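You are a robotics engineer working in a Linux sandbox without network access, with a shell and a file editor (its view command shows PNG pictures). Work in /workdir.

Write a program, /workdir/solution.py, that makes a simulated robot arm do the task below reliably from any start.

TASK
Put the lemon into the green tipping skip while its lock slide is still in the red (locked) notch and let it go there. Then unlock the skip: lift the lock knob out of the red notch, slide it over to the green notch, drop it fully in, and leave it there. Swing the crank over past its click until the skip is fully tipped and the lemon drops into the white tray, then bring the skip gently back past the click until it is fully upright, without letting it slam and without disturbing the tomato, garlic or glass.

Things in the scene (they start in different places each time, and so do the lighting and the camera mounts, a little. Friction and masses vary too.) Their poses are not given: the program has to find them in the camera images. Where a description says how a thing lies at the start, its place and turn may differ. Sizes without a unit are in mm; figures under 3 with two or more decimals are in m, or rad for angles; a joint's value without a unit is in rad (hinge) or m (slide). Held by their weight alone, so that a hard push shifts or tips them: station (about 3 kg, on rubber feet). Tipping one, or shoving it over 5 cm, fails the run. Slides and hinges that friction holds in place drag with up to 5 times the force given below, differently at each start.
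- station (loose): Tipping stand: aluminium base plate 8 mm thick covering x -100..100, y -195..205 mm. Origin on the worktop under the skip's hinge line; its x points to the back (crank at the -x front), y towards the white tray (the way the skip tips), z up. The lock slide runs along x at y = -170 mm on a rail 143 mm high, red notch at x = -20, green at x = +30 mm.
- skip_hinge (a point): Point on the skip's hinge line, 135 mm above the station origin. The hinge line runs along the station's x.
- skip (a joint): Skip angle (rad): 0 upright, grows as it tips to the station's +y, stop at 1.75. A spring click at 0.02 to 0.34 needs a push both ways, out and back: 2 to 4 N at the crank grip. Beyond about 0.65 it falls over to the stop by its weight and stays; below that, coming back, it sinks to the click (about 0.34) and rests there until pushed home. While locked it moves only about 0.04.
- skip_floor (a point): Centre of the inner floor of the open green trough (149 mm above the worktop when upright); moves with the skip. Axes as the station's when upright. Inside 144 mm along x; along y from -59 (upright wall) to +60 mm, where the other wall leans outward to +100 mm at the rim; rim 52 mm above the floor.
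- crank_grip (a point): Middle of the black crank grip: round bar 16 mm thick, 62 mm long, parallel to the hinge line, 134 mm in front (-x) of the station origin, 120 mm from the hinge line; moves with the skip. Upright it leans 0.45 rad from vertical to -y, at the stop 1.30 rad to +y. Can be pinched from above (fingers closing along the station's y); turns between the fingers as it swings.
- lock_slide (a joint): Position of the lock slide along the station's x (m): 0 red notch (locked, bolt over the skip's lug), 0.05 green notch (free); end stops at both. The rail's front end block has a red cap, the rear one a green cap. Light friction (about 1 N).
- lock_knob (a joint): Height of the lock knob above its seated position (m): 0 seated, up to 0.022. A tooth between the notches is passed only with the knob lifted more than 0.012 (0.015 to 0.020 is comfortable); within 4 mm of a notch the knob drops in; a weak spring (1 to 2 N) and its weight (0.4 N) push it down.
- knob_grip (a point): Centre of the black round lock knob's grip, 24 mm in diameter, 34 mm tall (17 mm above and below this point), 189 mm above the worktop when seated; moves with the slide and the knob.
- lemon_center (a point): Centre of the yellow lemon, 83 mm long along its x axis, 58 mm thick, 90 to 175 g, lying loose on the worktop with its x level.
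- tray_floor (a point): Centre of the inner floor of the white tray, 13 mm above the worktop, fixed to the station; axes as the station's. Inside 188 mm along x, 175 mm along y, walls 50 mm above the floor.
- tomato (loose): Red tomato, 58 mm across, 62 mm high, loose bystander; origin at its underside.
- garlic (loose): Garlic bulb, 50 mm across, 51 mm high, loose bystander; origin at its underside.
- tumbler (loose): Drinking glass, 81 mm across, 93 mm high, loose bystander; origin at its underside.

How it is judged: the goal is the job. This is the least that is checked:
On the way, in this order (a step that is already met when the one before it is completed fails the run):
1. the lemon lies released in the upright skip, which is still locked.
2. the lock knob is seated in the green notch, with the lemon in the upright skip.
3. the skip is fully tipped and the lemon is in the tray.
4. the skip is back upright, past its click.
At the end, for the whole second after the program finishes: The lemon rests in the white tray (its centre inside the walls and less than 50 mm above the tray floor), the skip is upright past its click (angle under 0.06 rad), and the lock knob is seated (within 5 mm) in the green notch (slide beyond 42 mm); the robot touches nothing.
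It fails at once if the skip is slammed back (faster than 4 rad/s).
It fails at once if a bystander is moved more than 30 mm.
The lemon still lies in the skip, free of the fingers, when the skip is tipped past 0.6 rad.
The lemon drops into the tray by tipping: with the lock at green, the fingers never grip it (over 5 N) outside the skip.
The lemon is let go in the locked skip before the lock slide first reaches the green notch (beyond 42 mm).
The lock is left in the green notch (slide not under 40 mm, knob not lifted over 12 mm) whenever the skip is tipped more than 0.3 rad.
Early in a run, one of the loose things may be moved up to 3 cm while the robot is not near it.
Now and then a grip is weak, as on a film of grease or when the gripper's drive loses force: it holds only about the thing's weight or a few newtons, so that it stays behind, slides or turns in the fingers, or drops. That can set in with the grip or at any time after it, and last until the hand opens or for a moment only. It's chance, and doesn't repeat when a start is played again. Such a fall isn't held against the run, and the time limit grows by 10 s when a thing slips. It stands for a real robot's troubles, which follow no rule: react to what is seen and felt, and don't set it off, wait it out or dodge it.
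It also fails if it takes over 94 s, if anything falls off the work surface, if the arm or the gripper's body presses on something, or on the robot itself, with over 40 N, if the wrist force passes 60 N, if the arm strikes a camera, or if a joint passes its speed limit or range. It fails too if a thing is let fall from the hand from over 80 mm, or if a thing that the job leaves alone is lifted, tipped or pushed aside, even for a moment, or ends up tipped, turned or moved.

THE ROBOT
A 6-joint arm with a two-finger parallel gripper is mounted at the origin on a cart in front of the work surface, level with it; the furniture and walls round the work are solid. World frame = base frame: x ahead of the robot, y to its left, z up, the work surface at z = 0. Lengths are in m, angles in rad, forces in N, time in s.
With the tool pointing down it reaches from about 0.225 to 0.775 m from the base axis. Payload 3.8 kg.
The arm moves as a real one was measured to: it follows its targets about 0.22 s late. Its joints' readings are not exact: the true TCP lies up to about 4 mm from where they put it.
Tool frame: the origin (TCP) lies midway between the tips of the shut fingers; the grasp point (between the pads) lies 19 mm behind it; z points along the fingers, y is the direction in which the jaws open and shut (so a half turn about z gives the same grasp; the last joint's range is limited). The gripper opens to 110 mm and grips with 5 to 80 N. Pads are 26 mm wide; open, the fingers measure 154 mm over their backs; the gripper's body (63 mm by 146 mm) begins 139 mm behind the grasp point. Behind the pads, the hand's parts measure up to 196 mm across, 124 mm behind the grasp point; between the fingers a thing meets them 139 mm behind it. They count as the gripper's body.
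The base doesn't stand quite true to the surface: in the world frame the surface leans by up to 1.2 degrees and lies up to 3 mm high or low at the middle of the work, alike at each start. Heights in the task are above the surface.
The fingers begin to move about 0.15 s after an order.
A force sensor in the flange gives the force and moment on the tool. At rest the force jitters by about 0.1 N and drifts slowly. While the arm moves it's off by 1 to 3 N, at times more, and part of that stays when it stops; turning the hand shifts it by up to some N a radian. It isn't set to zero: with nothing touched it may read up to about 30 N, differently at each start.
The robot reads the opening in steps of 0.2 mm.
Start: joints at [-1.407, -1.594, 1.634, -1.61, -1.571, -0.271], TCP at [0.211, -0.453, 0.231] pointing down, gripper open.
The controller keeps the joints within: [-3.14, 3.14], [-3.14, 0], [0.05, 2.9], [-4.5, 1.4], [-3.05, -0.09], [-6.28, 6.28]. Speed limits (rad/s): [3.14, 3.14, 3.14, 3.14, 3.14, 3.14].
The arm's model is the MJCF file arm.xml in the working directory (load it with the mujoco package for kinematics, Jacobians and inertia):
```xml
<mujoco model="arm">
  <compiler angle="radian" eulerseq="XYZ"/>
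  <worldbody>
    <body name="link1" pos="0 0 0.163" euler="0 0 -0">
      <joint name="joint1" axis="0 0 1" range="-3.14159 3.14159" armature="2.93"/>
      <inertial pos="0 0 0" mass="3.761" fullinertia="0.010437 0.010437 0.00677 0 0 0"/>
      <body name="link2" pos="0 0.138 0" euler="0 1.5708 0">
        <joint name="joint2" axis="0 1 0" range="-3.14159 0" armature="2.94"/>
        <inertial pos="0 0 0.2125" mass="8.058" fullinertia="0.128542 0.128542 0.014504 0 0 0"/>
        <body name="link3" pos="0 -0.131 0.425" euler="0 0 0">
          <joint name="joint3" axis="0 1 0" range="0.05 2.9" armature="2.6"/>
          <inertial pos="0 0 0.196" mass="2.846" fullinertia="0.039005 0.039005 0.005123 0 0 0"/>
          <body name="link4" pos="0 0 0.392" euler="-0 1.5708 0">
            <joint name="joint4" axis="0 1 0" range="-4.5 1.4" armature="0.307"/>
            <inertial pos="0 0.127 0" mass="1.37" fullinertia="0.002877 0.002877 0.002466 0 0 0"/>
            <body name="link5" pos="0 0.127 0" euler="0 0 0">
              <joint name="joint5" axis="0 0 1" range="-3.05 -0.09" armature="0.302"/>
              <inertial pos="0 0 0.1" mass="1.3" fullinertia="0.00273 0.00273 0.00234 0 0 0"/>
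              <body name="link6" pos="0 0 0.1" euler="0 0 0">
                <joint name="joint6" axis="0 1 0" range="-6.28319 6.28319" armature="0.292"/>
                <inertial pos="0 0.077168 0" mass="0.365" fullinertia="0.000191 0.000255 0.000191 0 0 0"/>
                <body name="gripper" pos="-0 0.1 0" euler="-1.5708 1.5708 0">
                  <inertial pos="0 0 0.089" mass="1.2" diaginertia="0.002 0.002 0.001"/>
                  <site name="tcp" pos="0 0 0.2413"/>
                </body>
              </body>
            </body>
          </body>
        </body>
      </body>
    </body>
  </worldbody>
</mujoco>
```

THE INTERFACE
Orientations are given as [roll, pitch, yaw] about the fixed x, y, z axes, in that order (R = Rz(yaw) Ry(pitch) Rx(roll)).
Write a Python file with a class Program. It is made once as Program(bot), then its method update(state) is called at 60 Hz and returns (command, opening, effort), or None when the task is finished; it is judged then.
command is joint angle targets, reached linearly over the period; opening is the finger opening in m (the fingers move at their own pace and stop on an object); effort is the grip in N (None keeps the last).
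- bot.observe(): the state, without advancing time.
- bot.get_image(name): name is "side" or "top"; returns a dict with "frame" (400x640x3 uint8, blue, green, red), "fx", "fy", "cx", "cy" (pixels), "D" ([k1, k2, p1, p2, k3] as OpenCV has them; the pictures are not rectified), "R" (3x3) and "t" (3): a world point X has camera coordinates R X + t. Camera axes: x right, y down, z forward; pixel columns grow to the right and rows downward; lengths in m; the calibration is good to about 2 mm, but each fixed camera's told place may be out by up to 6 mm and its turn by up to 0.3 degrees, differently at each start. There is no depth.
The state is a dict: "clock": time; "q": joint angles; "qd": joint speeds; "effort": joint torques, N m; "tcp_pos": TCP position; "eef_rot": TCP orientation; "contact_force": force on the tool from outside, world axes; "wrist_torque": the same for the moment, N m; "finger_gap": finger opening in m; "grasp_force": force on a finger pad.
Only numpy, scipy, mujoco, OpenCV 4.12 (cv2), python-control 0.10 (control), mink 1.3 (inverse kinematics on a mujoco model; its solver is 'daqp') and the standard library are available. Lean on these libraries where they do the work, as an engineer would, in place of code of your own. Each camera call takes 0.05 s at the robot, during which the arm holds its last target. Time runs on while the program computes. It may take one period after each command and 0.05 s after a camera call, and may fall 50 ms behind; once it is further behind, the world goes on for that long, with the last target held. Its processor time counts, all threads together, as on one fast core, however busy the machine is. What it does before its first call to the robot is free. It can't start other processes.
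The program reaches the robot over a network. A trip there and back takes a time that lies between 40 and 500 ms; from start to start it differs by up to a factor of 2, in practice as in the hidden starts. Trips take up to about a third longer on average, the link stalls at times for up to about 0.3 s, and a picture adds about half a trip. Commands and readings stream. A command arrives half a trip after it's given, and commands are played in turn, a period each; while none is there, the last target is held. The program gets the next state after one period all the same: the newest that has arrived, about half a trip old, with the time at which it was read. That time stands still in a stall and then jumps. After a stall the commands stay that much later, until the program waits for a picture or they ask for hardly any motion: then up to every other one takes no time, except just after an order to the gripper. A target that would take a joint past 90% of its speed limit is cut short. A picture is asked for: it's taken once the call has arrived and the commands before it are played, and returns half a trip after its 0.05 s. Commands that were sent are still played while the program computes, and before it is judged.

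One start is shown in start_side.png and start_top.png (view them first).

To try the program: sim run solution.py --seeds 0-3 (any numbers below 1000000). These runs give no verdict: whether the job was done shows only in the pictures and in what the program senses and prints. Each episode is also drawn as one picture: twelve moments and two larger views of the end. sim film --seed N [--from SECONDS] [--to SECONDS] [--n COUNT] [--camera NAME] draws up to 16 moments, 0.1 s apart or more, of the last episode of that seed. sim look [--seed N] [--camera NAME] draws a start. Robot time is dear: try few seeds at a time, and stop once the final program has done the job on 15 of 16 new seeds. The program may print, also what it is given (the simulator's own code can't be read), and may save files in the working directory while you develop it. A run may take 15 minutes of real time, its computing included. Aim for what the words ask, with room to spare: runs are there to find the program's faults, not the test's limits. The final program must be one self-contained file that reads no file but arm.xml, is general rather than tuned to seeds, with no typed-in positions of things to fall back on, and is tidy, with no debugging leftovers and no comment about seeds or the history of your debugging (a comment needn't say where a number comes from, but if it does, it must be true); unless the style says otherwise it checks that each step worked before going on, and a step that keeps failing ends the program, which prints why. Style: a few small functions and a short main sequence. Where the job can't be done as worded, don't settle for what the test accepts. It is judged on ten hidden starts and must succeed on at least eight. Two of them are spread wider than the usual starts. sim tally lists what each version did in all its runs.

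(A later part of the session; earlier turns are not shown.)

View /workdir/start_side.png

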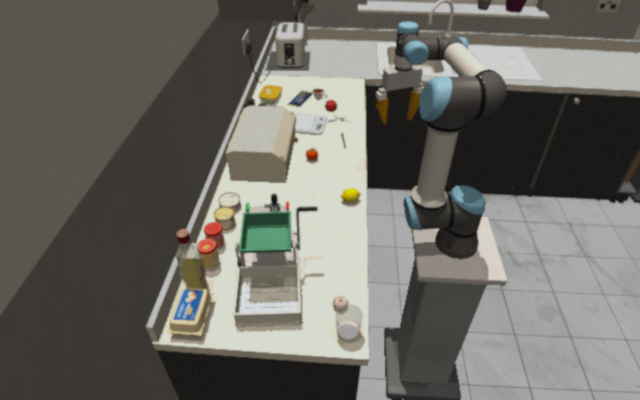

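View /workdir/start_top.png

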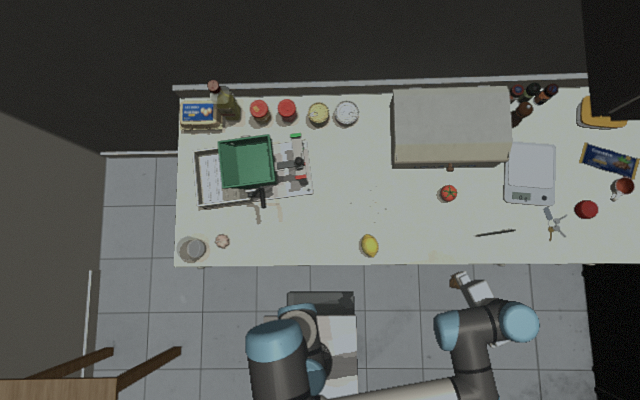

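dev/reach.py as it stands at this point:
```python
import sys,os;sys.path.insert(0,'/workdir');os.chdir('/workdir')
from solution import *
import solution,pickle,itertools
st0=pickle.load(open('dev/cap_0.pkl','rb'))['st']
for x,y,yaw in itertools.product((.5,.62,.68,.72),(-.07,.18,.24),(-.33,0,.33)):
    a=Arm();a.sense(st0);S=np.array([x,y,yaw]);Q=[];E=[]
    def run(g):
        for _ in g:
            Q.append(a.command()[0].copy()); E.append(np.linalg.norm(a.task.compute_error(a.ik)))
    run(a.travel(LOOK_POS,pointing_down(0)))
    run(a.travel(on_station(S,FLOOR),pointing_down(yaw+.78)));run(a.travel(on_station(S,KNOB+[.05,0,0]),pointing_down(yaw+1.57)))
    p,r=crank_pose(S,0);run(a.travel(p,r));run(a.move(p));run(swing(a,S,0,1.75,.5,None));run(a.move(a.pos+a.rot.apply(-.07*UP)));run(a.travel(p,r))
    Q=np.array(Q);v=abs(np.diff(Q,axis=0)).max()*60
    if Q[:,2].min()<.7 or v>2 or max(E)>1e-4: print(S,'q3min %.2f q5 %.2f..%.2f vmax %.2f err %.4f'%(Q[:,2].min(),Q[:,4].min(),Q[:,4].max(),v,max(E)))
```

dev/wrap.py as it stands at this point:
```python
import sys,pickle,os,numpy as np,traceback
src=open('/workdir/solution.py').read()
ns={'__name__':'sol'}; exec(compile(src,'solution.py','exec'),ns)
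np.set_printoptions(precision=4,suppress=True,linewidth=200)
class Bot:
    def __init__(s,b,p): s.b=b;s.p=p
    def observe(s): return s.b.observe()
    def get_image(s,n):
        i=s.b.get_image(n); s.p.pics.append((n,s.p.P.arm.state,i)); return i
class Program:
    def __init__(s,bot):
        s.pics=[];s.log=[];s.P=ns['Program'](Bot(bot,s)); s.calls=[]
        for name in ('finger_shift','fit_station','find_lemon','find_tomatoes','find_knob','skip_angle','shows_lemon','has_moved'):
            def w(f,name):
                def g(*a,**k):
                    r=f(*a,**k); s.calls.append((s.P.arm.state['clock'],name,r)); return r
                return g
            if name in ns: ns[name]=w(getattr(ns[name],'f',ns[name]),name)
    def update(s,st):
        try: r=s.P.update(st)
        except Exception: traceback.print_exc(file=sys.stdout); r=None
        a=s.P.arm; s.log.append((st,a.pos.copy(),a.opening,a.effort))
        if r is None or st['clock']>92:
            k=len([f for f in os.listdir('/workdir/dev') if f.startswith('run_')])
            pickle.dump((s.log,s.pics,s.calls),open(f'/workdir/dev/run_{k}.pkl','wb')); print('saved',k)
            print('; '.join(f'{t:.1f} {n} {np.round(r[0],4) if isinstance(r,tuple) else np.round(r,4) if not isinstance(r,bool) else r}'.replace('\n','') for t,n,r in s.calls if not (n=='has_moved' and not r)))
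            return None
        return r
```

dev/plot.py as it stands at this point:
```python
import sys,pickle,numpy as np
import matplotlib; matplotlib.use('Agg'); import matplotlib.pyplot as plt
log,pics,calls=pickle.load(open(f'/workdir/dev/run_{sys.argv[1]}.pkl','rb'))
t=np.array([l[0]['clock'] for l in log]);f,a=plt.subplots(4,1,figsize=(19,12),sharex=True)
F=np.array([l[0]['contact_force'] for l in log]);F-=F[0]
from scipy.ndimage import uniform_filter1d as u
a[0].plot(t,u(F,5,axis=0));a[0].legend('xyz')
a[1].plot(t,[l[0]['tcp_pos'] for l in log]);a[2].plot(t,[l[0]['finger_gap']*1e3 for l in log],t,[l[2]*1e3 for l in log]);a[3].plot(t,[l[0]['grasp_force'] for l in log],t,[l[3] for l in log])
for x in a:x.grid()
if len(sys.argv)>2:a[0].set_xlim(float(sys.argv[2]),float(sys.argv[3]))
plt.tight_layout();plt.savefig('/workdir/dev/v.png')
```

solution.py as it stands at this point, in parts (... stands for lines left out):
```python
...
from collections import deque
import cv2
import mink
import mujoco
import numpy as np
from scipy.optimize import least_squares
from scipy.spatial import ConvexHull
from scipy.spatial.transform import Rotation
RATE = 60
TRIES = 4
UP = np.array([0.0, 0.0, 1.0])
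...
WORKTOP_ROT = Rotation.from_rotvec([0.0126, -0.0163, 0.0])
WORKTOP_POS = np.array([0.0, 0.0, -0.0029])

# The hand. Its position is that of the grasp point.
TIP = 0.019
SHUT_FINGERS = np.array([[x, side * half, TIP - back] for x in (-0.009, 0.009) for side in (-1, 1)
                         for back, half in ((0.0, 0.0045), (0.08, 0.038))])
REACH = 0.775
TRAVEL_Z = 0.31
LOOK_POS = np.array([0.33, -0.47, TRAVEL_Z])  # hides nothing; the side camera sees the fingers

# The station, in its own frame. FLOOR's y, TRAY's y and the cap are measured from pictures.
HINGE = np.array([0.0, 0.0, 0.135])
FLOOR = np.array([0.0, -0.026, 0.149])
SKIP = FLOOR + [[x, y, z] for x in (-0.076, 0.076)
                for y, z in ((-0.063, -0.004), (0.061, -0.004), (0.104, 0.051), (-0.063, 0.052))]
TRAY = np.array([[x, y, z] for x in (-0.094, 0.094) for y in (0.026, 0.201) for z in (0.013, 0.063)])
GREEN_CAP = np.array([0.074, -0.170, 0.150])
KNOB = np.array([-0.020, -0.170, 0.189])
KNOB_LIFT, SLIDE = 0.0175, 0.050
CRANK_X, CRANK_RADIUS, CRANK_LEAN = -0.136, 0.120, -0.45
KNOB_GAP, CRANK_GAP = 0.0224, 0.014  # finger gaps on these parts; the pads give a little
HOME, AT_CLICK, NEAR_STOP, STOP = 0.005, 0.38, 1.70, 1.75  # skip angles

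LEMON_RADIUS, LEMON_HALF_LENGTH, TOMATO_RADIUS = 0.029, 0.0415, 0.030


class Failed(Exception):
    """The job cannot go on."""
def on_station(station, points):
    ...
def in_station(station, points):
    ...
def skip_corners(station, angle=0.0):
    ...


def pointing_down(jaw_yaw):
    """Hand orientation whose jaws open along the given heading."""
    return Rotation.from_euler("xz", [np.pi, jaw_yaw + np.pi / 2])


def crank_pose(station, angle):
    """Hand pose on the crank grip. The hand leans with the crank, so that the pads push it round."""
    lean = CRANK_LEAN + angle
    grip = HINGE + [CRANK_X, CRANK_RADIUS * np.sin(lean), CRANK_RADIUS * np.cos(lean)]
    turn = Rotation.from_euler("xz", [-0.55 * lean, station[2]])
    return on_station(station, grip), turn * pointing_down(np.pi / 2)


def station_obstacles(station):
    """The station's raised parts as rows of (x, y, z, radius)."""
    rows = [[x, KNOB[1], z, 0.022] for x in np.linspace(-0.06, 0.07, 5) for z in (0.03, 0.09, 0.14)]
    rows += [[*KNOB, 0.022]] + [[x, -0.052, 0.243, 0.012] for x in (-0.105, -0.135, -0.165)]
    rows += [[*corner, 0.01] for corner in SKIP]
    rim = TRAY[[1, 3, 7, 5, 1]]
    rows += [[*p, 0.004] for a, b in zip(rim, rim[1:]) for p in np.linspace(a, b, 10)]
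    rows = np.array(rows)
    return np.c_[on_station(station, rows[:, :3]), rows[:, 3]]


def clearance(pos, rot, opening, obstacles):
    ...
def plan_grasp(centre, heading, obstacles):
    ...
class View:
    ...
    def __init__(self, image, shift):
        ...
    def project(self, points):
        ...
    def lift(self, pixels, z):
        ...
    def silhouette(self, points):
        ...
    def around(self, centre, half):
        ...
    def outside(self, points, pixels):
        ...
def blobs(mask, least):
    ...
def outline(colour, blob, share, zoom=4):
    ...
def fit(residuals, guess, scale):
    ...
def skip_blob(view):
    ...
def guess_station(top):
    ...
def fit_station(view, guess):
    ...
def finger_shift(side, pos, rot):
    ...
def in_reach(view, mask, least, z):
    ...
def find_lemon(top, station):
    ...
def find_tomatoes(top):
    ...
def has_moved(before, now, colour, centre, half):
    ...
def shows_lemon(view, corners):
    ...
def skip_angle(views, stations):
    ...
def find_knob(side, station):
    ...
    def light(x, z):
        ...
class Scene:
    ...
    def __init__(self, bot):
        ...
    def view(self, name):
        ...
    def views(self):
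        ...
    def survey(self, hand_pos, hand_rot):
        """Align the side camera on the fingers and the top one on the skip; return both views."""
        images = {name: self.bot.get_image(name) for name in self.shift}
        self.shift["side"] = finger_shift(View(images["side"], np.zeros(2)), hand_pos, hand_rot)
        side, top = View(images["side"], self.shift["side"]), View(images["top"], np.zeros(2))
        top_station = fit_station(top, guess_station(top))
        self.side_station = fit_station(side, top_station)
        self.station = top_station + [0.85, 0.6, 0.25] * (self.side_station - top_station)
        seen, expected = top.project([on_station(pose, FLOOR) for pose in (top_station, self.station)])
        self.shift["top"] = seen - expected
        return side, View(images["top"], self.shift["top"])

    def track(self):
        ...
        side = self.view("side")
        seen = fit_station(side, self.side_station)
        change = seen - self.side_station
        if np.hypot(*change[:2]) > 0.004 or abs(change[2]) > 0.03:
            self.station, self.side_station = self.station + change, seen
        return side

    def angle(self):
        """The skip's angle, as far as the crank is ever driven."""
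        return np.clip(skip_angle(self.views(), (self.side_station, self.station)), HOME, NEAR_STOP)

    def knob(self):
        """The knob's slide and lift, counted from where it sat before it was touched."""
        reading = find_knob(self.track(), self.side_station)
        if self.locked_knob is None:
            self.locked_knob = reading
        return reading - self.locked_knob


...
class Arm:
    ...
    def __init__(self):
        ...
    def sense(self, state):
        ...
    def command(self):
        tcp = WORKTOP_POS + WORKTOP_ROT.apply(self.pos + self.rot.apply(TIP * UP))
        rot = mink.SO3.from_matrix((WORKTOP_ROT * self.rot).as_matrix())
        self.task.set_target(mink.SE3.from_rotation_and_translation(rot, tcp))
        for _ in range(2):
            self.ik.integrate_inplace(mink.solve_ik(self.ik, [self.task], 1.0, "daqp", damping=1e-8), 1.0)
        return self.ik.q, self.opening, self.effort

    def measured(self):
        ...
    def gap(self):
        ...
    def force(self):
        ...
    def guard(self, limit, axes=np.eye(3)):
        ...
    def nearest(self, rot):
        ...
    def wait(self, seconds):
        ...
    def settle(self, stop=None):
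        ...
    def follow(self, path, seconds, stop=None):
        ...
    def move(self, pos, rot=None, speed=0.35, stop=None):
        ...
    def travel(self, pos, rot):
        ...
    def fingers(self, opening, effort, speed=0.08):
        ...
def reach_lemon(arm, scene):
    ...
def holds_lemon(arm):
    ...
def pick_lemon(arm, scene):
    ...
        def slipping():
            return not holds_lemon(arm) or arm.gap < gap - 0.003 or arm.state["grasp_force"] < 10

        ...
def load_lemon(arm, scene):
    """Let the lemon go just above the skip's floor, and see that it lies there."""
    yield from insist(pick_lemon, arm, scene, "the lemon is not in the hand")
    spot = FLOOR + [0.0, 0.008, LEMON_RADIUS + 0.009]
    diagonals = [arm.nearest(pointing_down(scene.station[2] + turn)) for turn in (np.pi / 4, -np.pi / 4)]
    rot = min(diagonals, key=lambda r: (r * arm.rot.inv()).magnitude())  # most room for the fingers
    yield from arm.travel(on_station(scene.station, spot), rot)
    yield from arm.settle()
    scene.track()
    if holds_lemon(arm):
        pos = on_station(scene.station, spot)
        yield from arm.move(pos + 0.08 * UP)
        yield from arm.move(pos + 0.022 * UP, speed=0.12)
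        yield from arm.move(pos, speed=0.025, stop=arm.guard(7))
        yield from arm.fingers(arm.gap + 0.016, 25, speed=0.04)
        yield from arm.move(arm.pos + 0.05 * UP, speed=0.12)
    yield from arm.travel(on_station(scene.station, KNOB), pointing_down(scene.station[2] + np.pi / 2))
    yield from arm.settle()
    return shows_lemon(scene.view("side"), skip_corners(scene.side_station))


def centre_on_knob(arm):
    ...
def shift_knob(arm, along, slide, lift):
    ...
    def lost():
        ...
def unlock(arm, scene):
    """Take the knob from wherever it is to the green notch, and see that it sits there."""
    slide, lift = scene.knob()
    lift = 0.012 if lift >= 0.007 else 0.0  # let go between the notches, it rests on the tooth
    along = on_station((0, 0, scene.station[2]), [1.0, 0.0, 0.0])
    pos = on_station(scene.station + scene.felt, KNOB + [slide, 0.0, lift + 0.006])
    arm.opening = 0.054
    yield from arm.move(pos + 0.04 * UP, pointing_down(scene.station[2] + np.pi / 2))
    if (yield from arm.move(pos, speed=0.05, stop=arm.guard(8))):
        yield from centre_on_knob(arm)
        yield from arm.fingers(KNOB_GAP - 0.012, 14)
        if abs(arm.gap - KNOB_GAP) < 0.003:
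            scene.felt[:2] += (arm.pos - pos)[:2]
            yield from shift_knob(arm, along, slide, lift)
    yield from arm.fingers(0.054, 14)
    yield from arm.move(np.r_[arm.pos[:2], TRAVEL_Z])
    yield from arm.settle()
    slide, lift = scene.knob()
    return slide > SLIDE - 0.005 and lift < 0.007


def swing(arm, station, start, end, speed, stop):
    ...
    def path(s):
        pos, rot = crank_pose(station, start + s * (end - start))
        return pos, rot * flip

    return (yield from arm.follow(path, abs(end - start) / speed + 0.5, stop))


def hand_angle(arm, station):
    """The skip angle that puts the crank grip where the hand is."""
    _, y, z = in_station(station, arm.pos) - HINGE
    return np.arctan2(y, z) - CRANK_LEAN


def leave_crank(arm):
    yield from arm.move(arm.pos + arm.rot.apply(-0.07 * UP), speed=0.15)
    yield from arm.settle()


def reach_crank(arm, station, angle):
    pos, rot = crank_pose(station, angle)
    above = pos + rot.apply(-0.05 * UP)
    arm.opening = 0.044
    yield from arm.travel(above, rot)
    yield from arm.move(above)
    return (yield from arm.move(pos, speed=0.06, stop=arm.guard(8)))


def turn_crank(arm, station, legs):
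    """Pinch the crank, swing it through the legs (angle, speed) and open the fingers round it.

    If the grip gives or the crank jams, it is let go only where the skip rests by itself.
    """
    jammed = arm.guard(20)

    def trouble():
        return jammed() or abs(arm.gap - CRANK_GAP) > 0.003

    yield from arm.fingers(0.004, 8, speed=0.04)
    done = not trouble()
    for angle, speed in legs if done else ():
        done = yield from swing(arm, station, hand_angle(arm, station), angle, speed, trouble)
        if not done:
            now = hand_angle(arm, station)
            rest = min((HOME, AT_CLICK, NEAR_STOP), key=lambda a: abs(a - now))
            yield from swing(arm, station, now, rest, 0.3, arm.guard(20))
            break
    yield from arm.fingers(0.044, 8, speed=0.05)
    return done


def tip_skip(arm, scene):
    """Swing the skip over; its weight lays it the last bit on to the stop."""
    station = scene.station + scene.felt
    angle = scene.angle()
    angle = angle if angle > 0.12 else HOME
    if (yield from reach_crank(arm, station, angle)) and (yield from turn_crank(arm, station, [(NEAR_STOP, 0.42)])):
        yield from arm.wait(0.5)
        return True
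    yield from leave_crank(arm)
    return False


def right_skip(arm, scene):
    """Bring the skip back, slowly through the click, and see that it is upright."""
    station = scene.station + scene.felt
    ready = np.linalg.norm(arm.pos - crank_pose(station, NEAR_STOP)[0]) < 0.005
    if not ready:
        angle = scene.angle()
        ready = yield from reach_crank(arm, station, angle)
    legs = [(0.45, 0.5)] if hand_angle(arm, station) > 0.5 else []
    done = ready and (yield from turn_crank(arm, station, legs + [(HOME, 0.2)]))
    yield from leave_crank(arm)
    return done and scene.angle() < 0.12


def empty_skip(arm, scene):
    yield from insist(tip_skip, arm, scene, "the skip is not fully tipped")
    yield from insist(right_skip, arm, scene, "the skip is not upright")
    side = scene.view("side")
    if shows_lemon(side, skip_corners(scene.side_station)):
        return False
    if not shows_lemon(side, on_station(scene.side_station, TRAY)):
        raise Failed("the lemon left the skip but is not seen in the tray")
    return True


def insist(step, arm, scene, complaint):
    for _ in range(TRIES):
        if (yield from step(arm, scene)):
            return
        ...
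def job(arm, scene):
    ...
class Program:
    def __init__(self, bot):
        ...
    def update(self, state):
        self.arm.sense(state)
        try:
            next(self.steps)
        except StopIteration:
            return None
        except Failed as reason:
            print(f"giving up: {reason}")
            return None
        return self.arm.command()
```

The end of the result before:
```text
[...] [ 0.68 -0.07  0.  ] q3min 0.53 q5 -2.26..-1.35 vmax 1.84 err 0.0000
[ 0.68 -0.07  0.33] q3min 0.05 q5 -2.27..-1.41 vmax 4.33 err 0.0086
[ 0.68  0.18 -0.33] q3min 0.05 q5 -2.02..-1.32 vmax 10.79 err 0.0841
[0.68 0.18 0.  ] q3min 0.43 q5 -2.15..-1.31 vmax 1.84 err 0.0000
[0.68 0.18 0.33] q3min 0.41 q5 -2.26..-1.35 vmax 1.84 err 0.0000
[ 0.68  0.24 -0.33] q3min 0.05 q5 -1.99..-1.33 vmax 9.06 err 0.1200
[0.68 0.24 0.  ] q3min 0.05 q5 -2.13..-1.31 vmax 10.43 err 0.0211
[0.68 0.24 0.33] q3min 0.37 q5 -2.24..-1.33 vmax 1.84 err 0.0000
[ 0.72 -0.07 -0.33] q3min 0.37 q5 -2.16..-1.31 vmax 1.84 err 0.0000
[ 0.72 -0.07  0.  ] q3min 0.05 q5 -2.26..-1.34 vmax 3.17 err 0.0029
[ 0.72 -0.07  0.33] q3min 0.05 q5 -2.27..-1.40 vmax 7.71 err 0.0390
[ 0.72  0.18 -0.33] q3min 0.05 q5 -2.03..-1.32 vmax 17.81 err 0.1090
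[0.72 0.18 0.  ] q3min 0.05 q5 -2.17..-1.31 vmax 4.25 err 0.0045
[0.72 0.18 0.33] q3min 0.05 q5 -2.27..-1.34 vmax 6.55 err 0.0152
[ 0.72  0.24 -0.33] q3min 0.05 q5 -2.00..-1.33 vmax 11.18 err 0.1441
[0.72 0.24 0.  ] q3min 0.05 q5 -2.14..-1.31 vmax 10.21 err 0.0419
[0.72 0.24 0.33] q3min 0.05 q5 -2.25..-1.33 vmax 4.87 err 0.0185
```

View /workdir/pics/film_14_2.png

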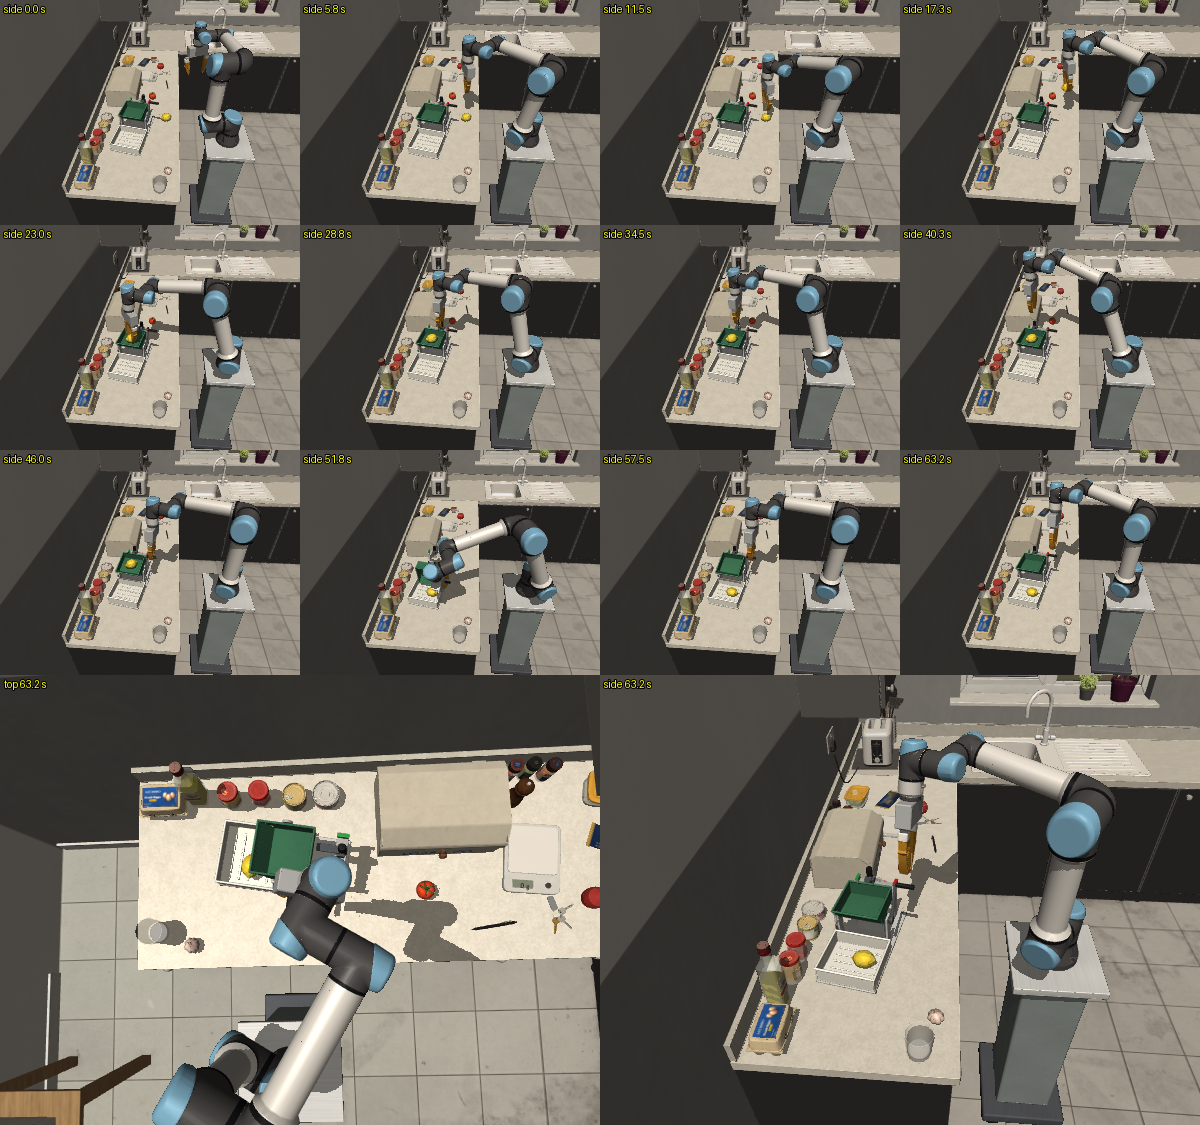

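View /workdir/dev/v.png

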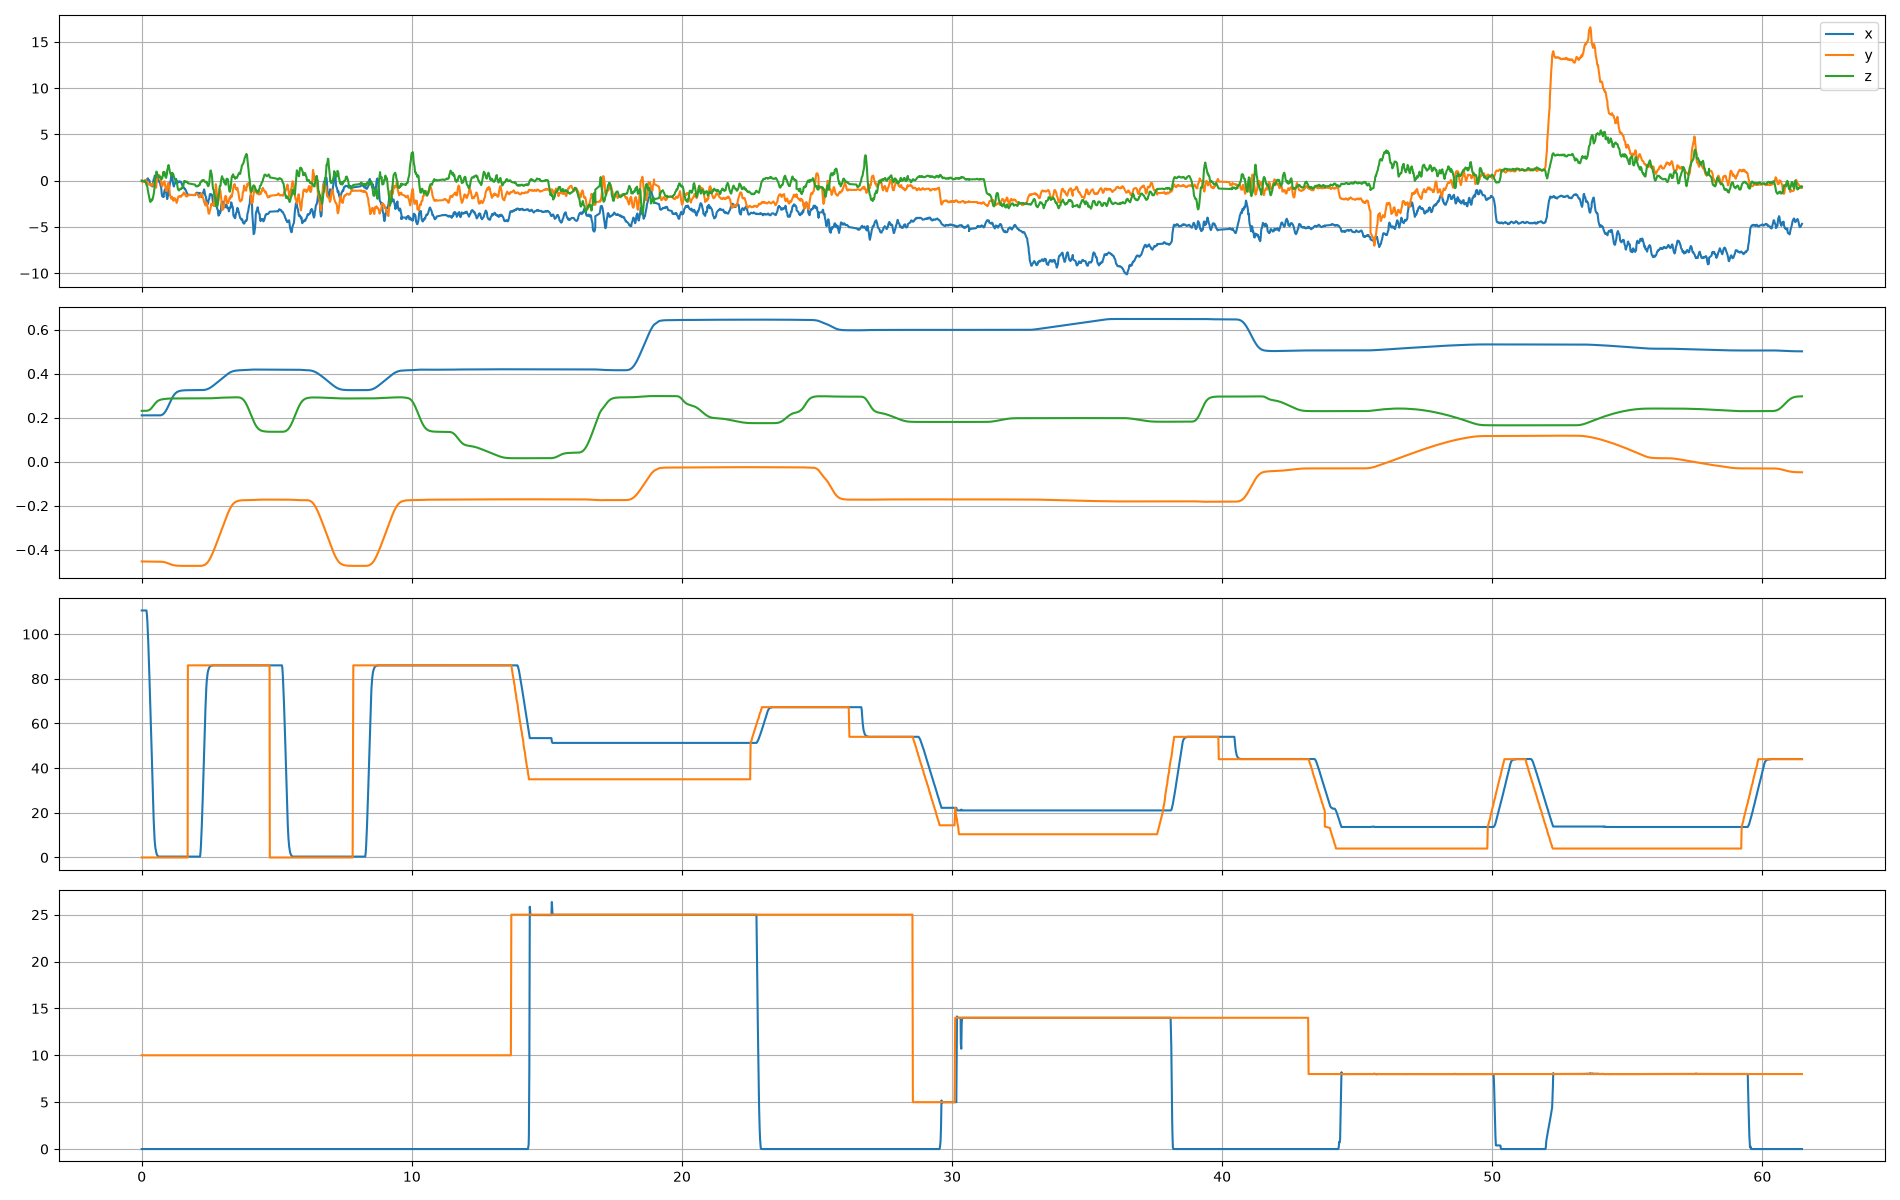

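```bash
cd /workdir; python - <<'E'
s=open('solution.py').read()
def between(a,b,new):
    global s
    i=s.index(a); j=s.index(b,i) if b else len(s); s=s[:i]+new+s[j:]
def rep(a,b):
    global s
    assert a in s,a; s=s.replace(a,b)
rep("REACH = 0.775\n","REACH = 0.775\nSHOULDER = np.array([0.0, 0.0, 0.163])\nWRIST_BEHIND, WRIST_REACH = 0.322, 0.76  # grasp point to wrist; easy reach from shoulder to wrist\n")
rep("0.005, 0.38, 1.70, 1.75","0.005, 0.38, 1.69, 1.75")
between('def crank_pose','def station_obstacles','''def pinch_pose(station, point, lean, pitch):
    """Pose with the jaws across the station, the hand leaning to its +y and pitched to its front."""
    turn = Rotation.from_euler("yxz", [-pitch, -lean, station[2]])
    return on_station(station, point), turn * pointing_down(np.pi / 2)


def pitch_to_reach(station, point, lean):
    """The least pitch that leaves the elbow well bent at this pose."""
    for pitch in np.arange(0.0, 0.5, 0.02):
        pos, rot = pinch_pose(station, point, lean, pitch)
        if np.linalg.norm(pos - rot.apply(WRIST_BEHIND * UP) - SHOULDER) < WRIST_REACH:
            break
    return pitch


def knob_rot(station):
    highest = np.r_[KNOB[0] + SLIDE, KNOB[1], TRAVEL_Z]
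    return pinch_pose(station, KNOB, 0.0, pitch_to_reach(station, highest, 0.0))[1]


def crank_path(station):
    """Hand pose on the crank as a function of the skip's angle; the hand leans with the crank."""
    def grip(angle):
        lean = CRANK_LEAN + angle
        return HINGE + [CRANK_X, CRANK_RADIUS * np.sin(lean), CRANK_RADIUS * np.cos(lean)], 0.5 * lean

    point, lean = grip(STOP)
    pitch = pitch_to_reach(station, point + [0.0, 0.04, 0.06], lean)
    return lambda angle: pinch_pose(station, *grip(angle), pitch)


''')
rep("[0.85, 0.6, 0.25]","[0.85, 0.7, 0.25]")
between('    def angle(self)','    def knob(self','''    def angle(self):
        return skip_angle(self.views(), (self.side_station, self.station))

''')
rep('''        return self.ik.q, self.opening''','''        if np.linalg.norm(self.task.compute_error(self.ik)) > 0.002:
            raise Failed("the place is out of the arm's reach")
        return self.ik.q, self.opening''')
rep("arm.gap < gap - 0.003","arm.gap < gap - 0.004")
rep("arm.fingers(arm.gap + 0.016, 25","arm.fingers(max(arm.gap + 0.012, 0.07), 25")
rep("arm.travel(on_station(scene.station, KNOB), pointing_down(scene.station[2] + np.pi / 2))","arm.travel(on_station(scene.station, KNOB), knob_rot(scene.station))")
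rep("arm.move(pos + 0.04 * UP, pointing_down(scene.station[2] + np.pi / 2))","arm.move(pos + 0.04 * UP, knob_rot(scene.station))")
between('def swing','def empty_skip','''def hand_angle(arm, station):
    """The skip angle that puts the crank grip where the hand is."""
    _, y, z = in_station(station, arm.pos) - HINGE
    return np.arctan2(y, z) - CRANK_LEAN


def swing(arm, station, end, speed, stop):
    start, pose = hand_angle(arm, station), crank_path(station)
    flip = pose(start)[1].inv() * arm.nearest(pose(start)[1])

    def path(s):
        pos, rot = pose(start + s * (end - start))
        return pos, rot * flip

    return (yield from arm.follow(path, abs(end - start) / speed + 0.5, stop))


def holds_crank(arm):
    return abs(arm.gap - CRANK_GAP) < 0.003


def take_crank(arm, station, angle):
    pos, rot = crank_path(station)(np.clip(angle, HOME, STOP - 0.01) if angle > 0.12 else HOME)
    above = pos + rot.apply(-0.05 * UP)
    arm.opening = 0.044
    yield from arm.move(np.r_[above[:2], max(above[2], TRAVEL_Z - 0.02)], rot)
    yield from arm.move(above)
    if (yield from arm.move(pos, speed=0.06, stop=arm.guard(8))):
        yield from arm.fingers(0.004, 8, speed=0.04)


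def leave_crank(arm):
    yield from arm.fingers(0.044, 8, speed=0.05)
    yield from arm.move(arm.pos + arm.rot.apply(-0.05 * UP), speed=0.15)
    yield from arm.move(np.r_[arm.pos[:2], max(arm.pos[2], TRAVEL_Z - 0.02)])
    yield from arm.settle()


def turn_crank(arm, station, end, speed):
    """Swing the held crank. If the grip gives or it jams, go to where the skip rests by itself."""
    if not holds_crank(arm):
        return False
    jammed = arm.guard(20)
    if (yield from swing(arm, station, end, speed, lambda: jammed() or not holds_crank(arm))):
        return True
    rest = min((HOME, AT_CLICK, NEAR_STOP), key=lambda angle: abs(angle - hand_angle(arm, station)))
    yield from swing(arm, station, rest, 0.3, arm.guard(20))
    return False


def tip_skip(arm, scene):
    """Swing the skip over, and creep the last bit until its stop is felt."""
    station = scene.station + scene.felt
    yield from take_crank(arm, station, scene.angle())
    if (yield from turn_crank(arm, station, NEAR_STOP, 0.42)):
        pose = crank_path(station)
        onward = pose(STOP)[0] - pose(NEAR_STOP)[0]
        stopped = arm.guard(3.5, onward / np.linalg.norm(onward))
        if not (yield from swing(arm, station, STOP + 0.06, 0.035, stopped)):
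            yield from arm.wait(0.4)
            return True
    yield from leave_crank(arm)
    return scene.angle() > STOP - 0.12  # let go this far over, it has fallen on to the stop


def right_skip(arm, scene):
    """Bring the skip back, slowly through the click, and see that it is upright."""
    station = scene.station + scene.felt
    if not holds_crank(arm):
        yield from leave_crank(arm)
        yield from take_crank(arm, station, scene.angle())
    done = hand_angle(arm, station) < 0.5 or (yield from turn_crank(arm, station, 0.45, 0.5))
    done = done and (yield from turn_crank(arm, station, HOME, 0.2))
    yield from leave_crank(arm)
    return done and scene.angle() < 0.12


''')
rep('''        if not holds''' if False else '''        yield from leave_crank(arm)
        yield from take_crank(arm, station, scene.angle())
    done''','''        if arm.opening < CRANK_GAP:
            yield from leave_crank(arm)
        yield from take_crank(arm, station, scene.angle())
    done''')
between('        try:\n            next','@@@' if False else None,'''        try:
            next(self.steps)
            return self.arm.command()
        except StopIteration:
            return None
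        except Failed as reason:
            print(f"giving up: {reason}")
            return None
''')
open('solution.py','w').write(s)
E
cat > dev/reach.py <<'E'
import sys,os;sys.path.insert(0,'/workdir');os.chdir('/workdir')
from solution import *
import solution,pickle,itertools
st0=pickle.load(open('dev/cap_0.pkl','rb'))['st']
for x,y,yaw in itertools.product((.5,.62,.68,.72),(-.07,.1,.18,.24),(-.33,0,.33)):
    a=Arm();a.sense(st0);S=np.array([x,y,yaw]);Q=[];stage=''
    def run(g,n):
        global stage; stage=n
        for _ in g: Q.append(a.command()[0].copy())
    try:
        run(a.travel(LOOK_POS,pointing_down(0)),'look')
        run(a.travel(on_station(S,FLOOR),pointing_down(yaw+.78)),'skip');run(a.travel(on_station(S,KNOB+[.05,0,0]),knob_rot(S)),'knob')
        p,r=crank_path(S)(0);run(a.travel(p,r),'c');run(a.move(p),'c');run(swing(a,S,1.8,.5,None),'swing');run(a.move(a.pos+a.rot.apply(-.05*UP)),'leave');run(a.move(np.r_[a.pos[:2],.29]),'up')
    except Failed: print(S,'FAIL',stage);continue
    Q=np.array(Q);v=abs(np.diff(Q,axis=0)).max()*60
    if Q[:,2].min()<.5 or v>2.3: print(S,'q3min %.2f q5 %.2f..%.2f vmax %.2f'%(Q[:,2].min(),Q[:,4].min(),Q[:,4].max(),v))
E
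python dev/reach.py
```

```text
[ 0.68  0.24 -0.33] q3min 0.37 q5 -2.32..-1.55 vmax 1.84
[ 0.72  0.24 -0.33] FAIL up
[0.72 0.24 0.33] q3min 0.46 q5 -2.24..-1.32 vmax 1.84
```

```bash
cd /workdir; for s in 23 11 16; do sim run dev/wrap.py --seeds $s; done; cat > dev/multi.py <<'E'
import sys,pickle,numpy as np
import matplotlib; matplotlib.use('Agg'); import matplotlib.pyplot as plt
from scipy.ndimage import uniform_filter1d as u
ks=sys.argv[1:];f,A=plt.subplots(len(ks),1,figsize=(19,3.3*len(ks)),squeeze=False)
for k,a in zip(ks,A[:,0]):
    log,pics,calls=pickle.load(open(f'/workdir/dev/run_{k}.pkl','rb'))
    t=np.array([l[0]['clock'] for l in log]);F=np.array([l[0]['contact_force'] for l in log]);F-=F[-1]
    a.plot(t,u(F,5,axis=0),lw=1);a.plot(t,[l[0]['finger_gap']*200 for l in log],'k',t,[l[0]['grasp_force'] for l in log],'r',t,[l[0]['tcp_pos'][2]*100-20 for l in log],'m',lw=.8);a.grid();a.set_title(k)
plt.tight_layout();plt.savefig('/workdir/dev/v.png')
E
python dev/multi.py 3 4 5
```

View /workdir/dev/v.png

```text
seed 23: ran (66.55 s, 0.06 s of it while the program computed)
  peaks (forces smoothed over 0.04 s; joint_speed as a share of its limit): {'wrist_N': 9.29, 'joint_speed': 0.55}
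  printed:
    something has moved; looking again
    done: lemon in the tray, skip upright, knob in the green notch
    saved 3
    1.7 finger_shift [-0.2489  0.6043]; 1.7 fit_station [ 0.5531  0.1382 -0.1718]; 1.7 fit_station [ 0.5498  0.1366 -0.148 ]; 1.7 find_lemon [ 0.5681 -0.378   0.029 ]; 1.7 find_tomatoes [[ 0.5431 -0.4788  0.03    0.03  ]]; 4.9 has_moved True; 8.2 finger_shift [-0.2566  0.5422]; 8.2 fit_station [ 0.5392  0.1289 -0.1674]; 8.2 fit_station [ 0.536   0.1272 -0.151 ]; 8.2 find_lemon [ 0.5684 -0.3777  0.029 ]; 8.2 find_tomatoes [[ 0.5433 -0.4789  0.03    0.03  ]]; 20.6 fit_station [ 0.5357  0.128  -0.1451]; 27.4 shows_lemon True; 27.4 fit_station [ 0.5359  0.127  -0.1457]; 27.4 find_knob [-0.004  0.01 ]; 42.7 fit_station [ 0.536   0.127  -0.1515]; 42.7 find_knob [0.046 0.011]; 42.7 skip_angle 0.0; 64.7 skip_angle 0.0; 64.7 shows_lemon False; 64.7 shows_lemon True
seed 23 drawn, picture: /workdir/pics/film_15_23.png
1 run
seed 11: ran (66.04 s, 0.07 s of it while the program computed)
  peaks (forces smoothed over 0.04 s; joint_speed as a share of its limit): {'wrist_N': 15.05, 'joint_speed': 0.56}
  printed:
    something has moved; looking again
    done: lemon in the tray, skip upright, knob in the green notch
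    saved 4
    1.7 finger_shift [-2.6239 -0.3387]; 1.7 fit_station [ 0.5631  0.0055 -0.2006]; 1.7 fit_station [ 0.5723  0.0023 -0.2005]; 1.7 find_lemon [ 0.4526 -0.3153  0.029 ]; 1.7 find_tomatoes [[ 0.5428 -0.508   0.03    0.03  ]]; 4.9 has_moved True; 8.0 finger_shift [-2.6048 -0.2317]; 8.0 fit_station [ 0.563   0.0054 -0.201 ]; 8.0 fit_station [ 0.5733  0.0017 -0.1993]; 8.0 find_lemon [ 0.4587 -0.3362  0.029 ]; 8.0 find_tomatoes [[ 0.5438 -0.5084  0.03    0.03  ]]; 20.0 fit_station [ 0.5733  0.0022 -0.2075]; 26.9 shows_lemon True; 26.9 fit_station [ 0.5725  0.0017 -0.201 ]; 26.9 find_knob [-0.003  0.012]; 41.6 fit_station [ 0.5728  0.0017 -0.2078]; 41.6 find_knob [0.047 0.012]; 41.6 skip_angle 0.0; 64.2 skip_angle 0.0; 64.2 shows_lemon False; 64.2 shows_lemon True
seed 11 drawn, picture: /workdir/pics/film_16_11.png
1 run
seed 16: ran (65.82 s, 0.08 s of it while the program computed)
  peaks (forces smoothed over 0.04 s; joint_speed as a share of its limit): {'wrist_N': 10.18, 'joint_speed': 0.53}
  printed:
    something has moved; looking again
    done: lemon in the tray, skip upright, knob in the green notch
    saved 5
    1.8 finger_shift [-0.5321 -0.8448]; 1.8 fit_station [ 0.6751 -0.0086 -0.0626]; 1.8 fit_station [ 0.6799 -0.007  -0.0608]; 1.8 find_lemon [ 0.4436 -0.3181  0.029 ]; 1.8 find_tomatoes [[ 0.5919 -0.4325  0.03    0.03  ]]; 4.8 has_moved True; 7.8 finger_shift [-0.4235 -1.0259]; 7.8 fit_station [ 0.6751 -0.0086 -0.0628]; 7.8 fit_station [ 0.6799 -0.006  -0.0622]; 7.8 find_lemon [ 0.4439 -0.2873  0.029 ]; 7.8 find_tomatoes [[ 0.5917 -0.4317  0.03    0.03  ]]; 20.0 fit_station [ 0.6807 -0.0056 -0.0662]; 26.8 shows_lemon True; 26.8 fit_station [ 0.6806 -0.0062 -0.0657]; 26.8 find_knob [-0.004  0.007]; 42.1 fit_station [ 0.6806 -0.0063 -0.0658]; 42.1 find_knob [0.048 0.006]; 42.1 skip_angle 0.0; 64.0 skip_angle 0.0; 64.0 shows_lemon False; 64.0 shows_lemon True
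seed 16 drawn, picture: /workdir/pics/film_17_16.png
1 run
```

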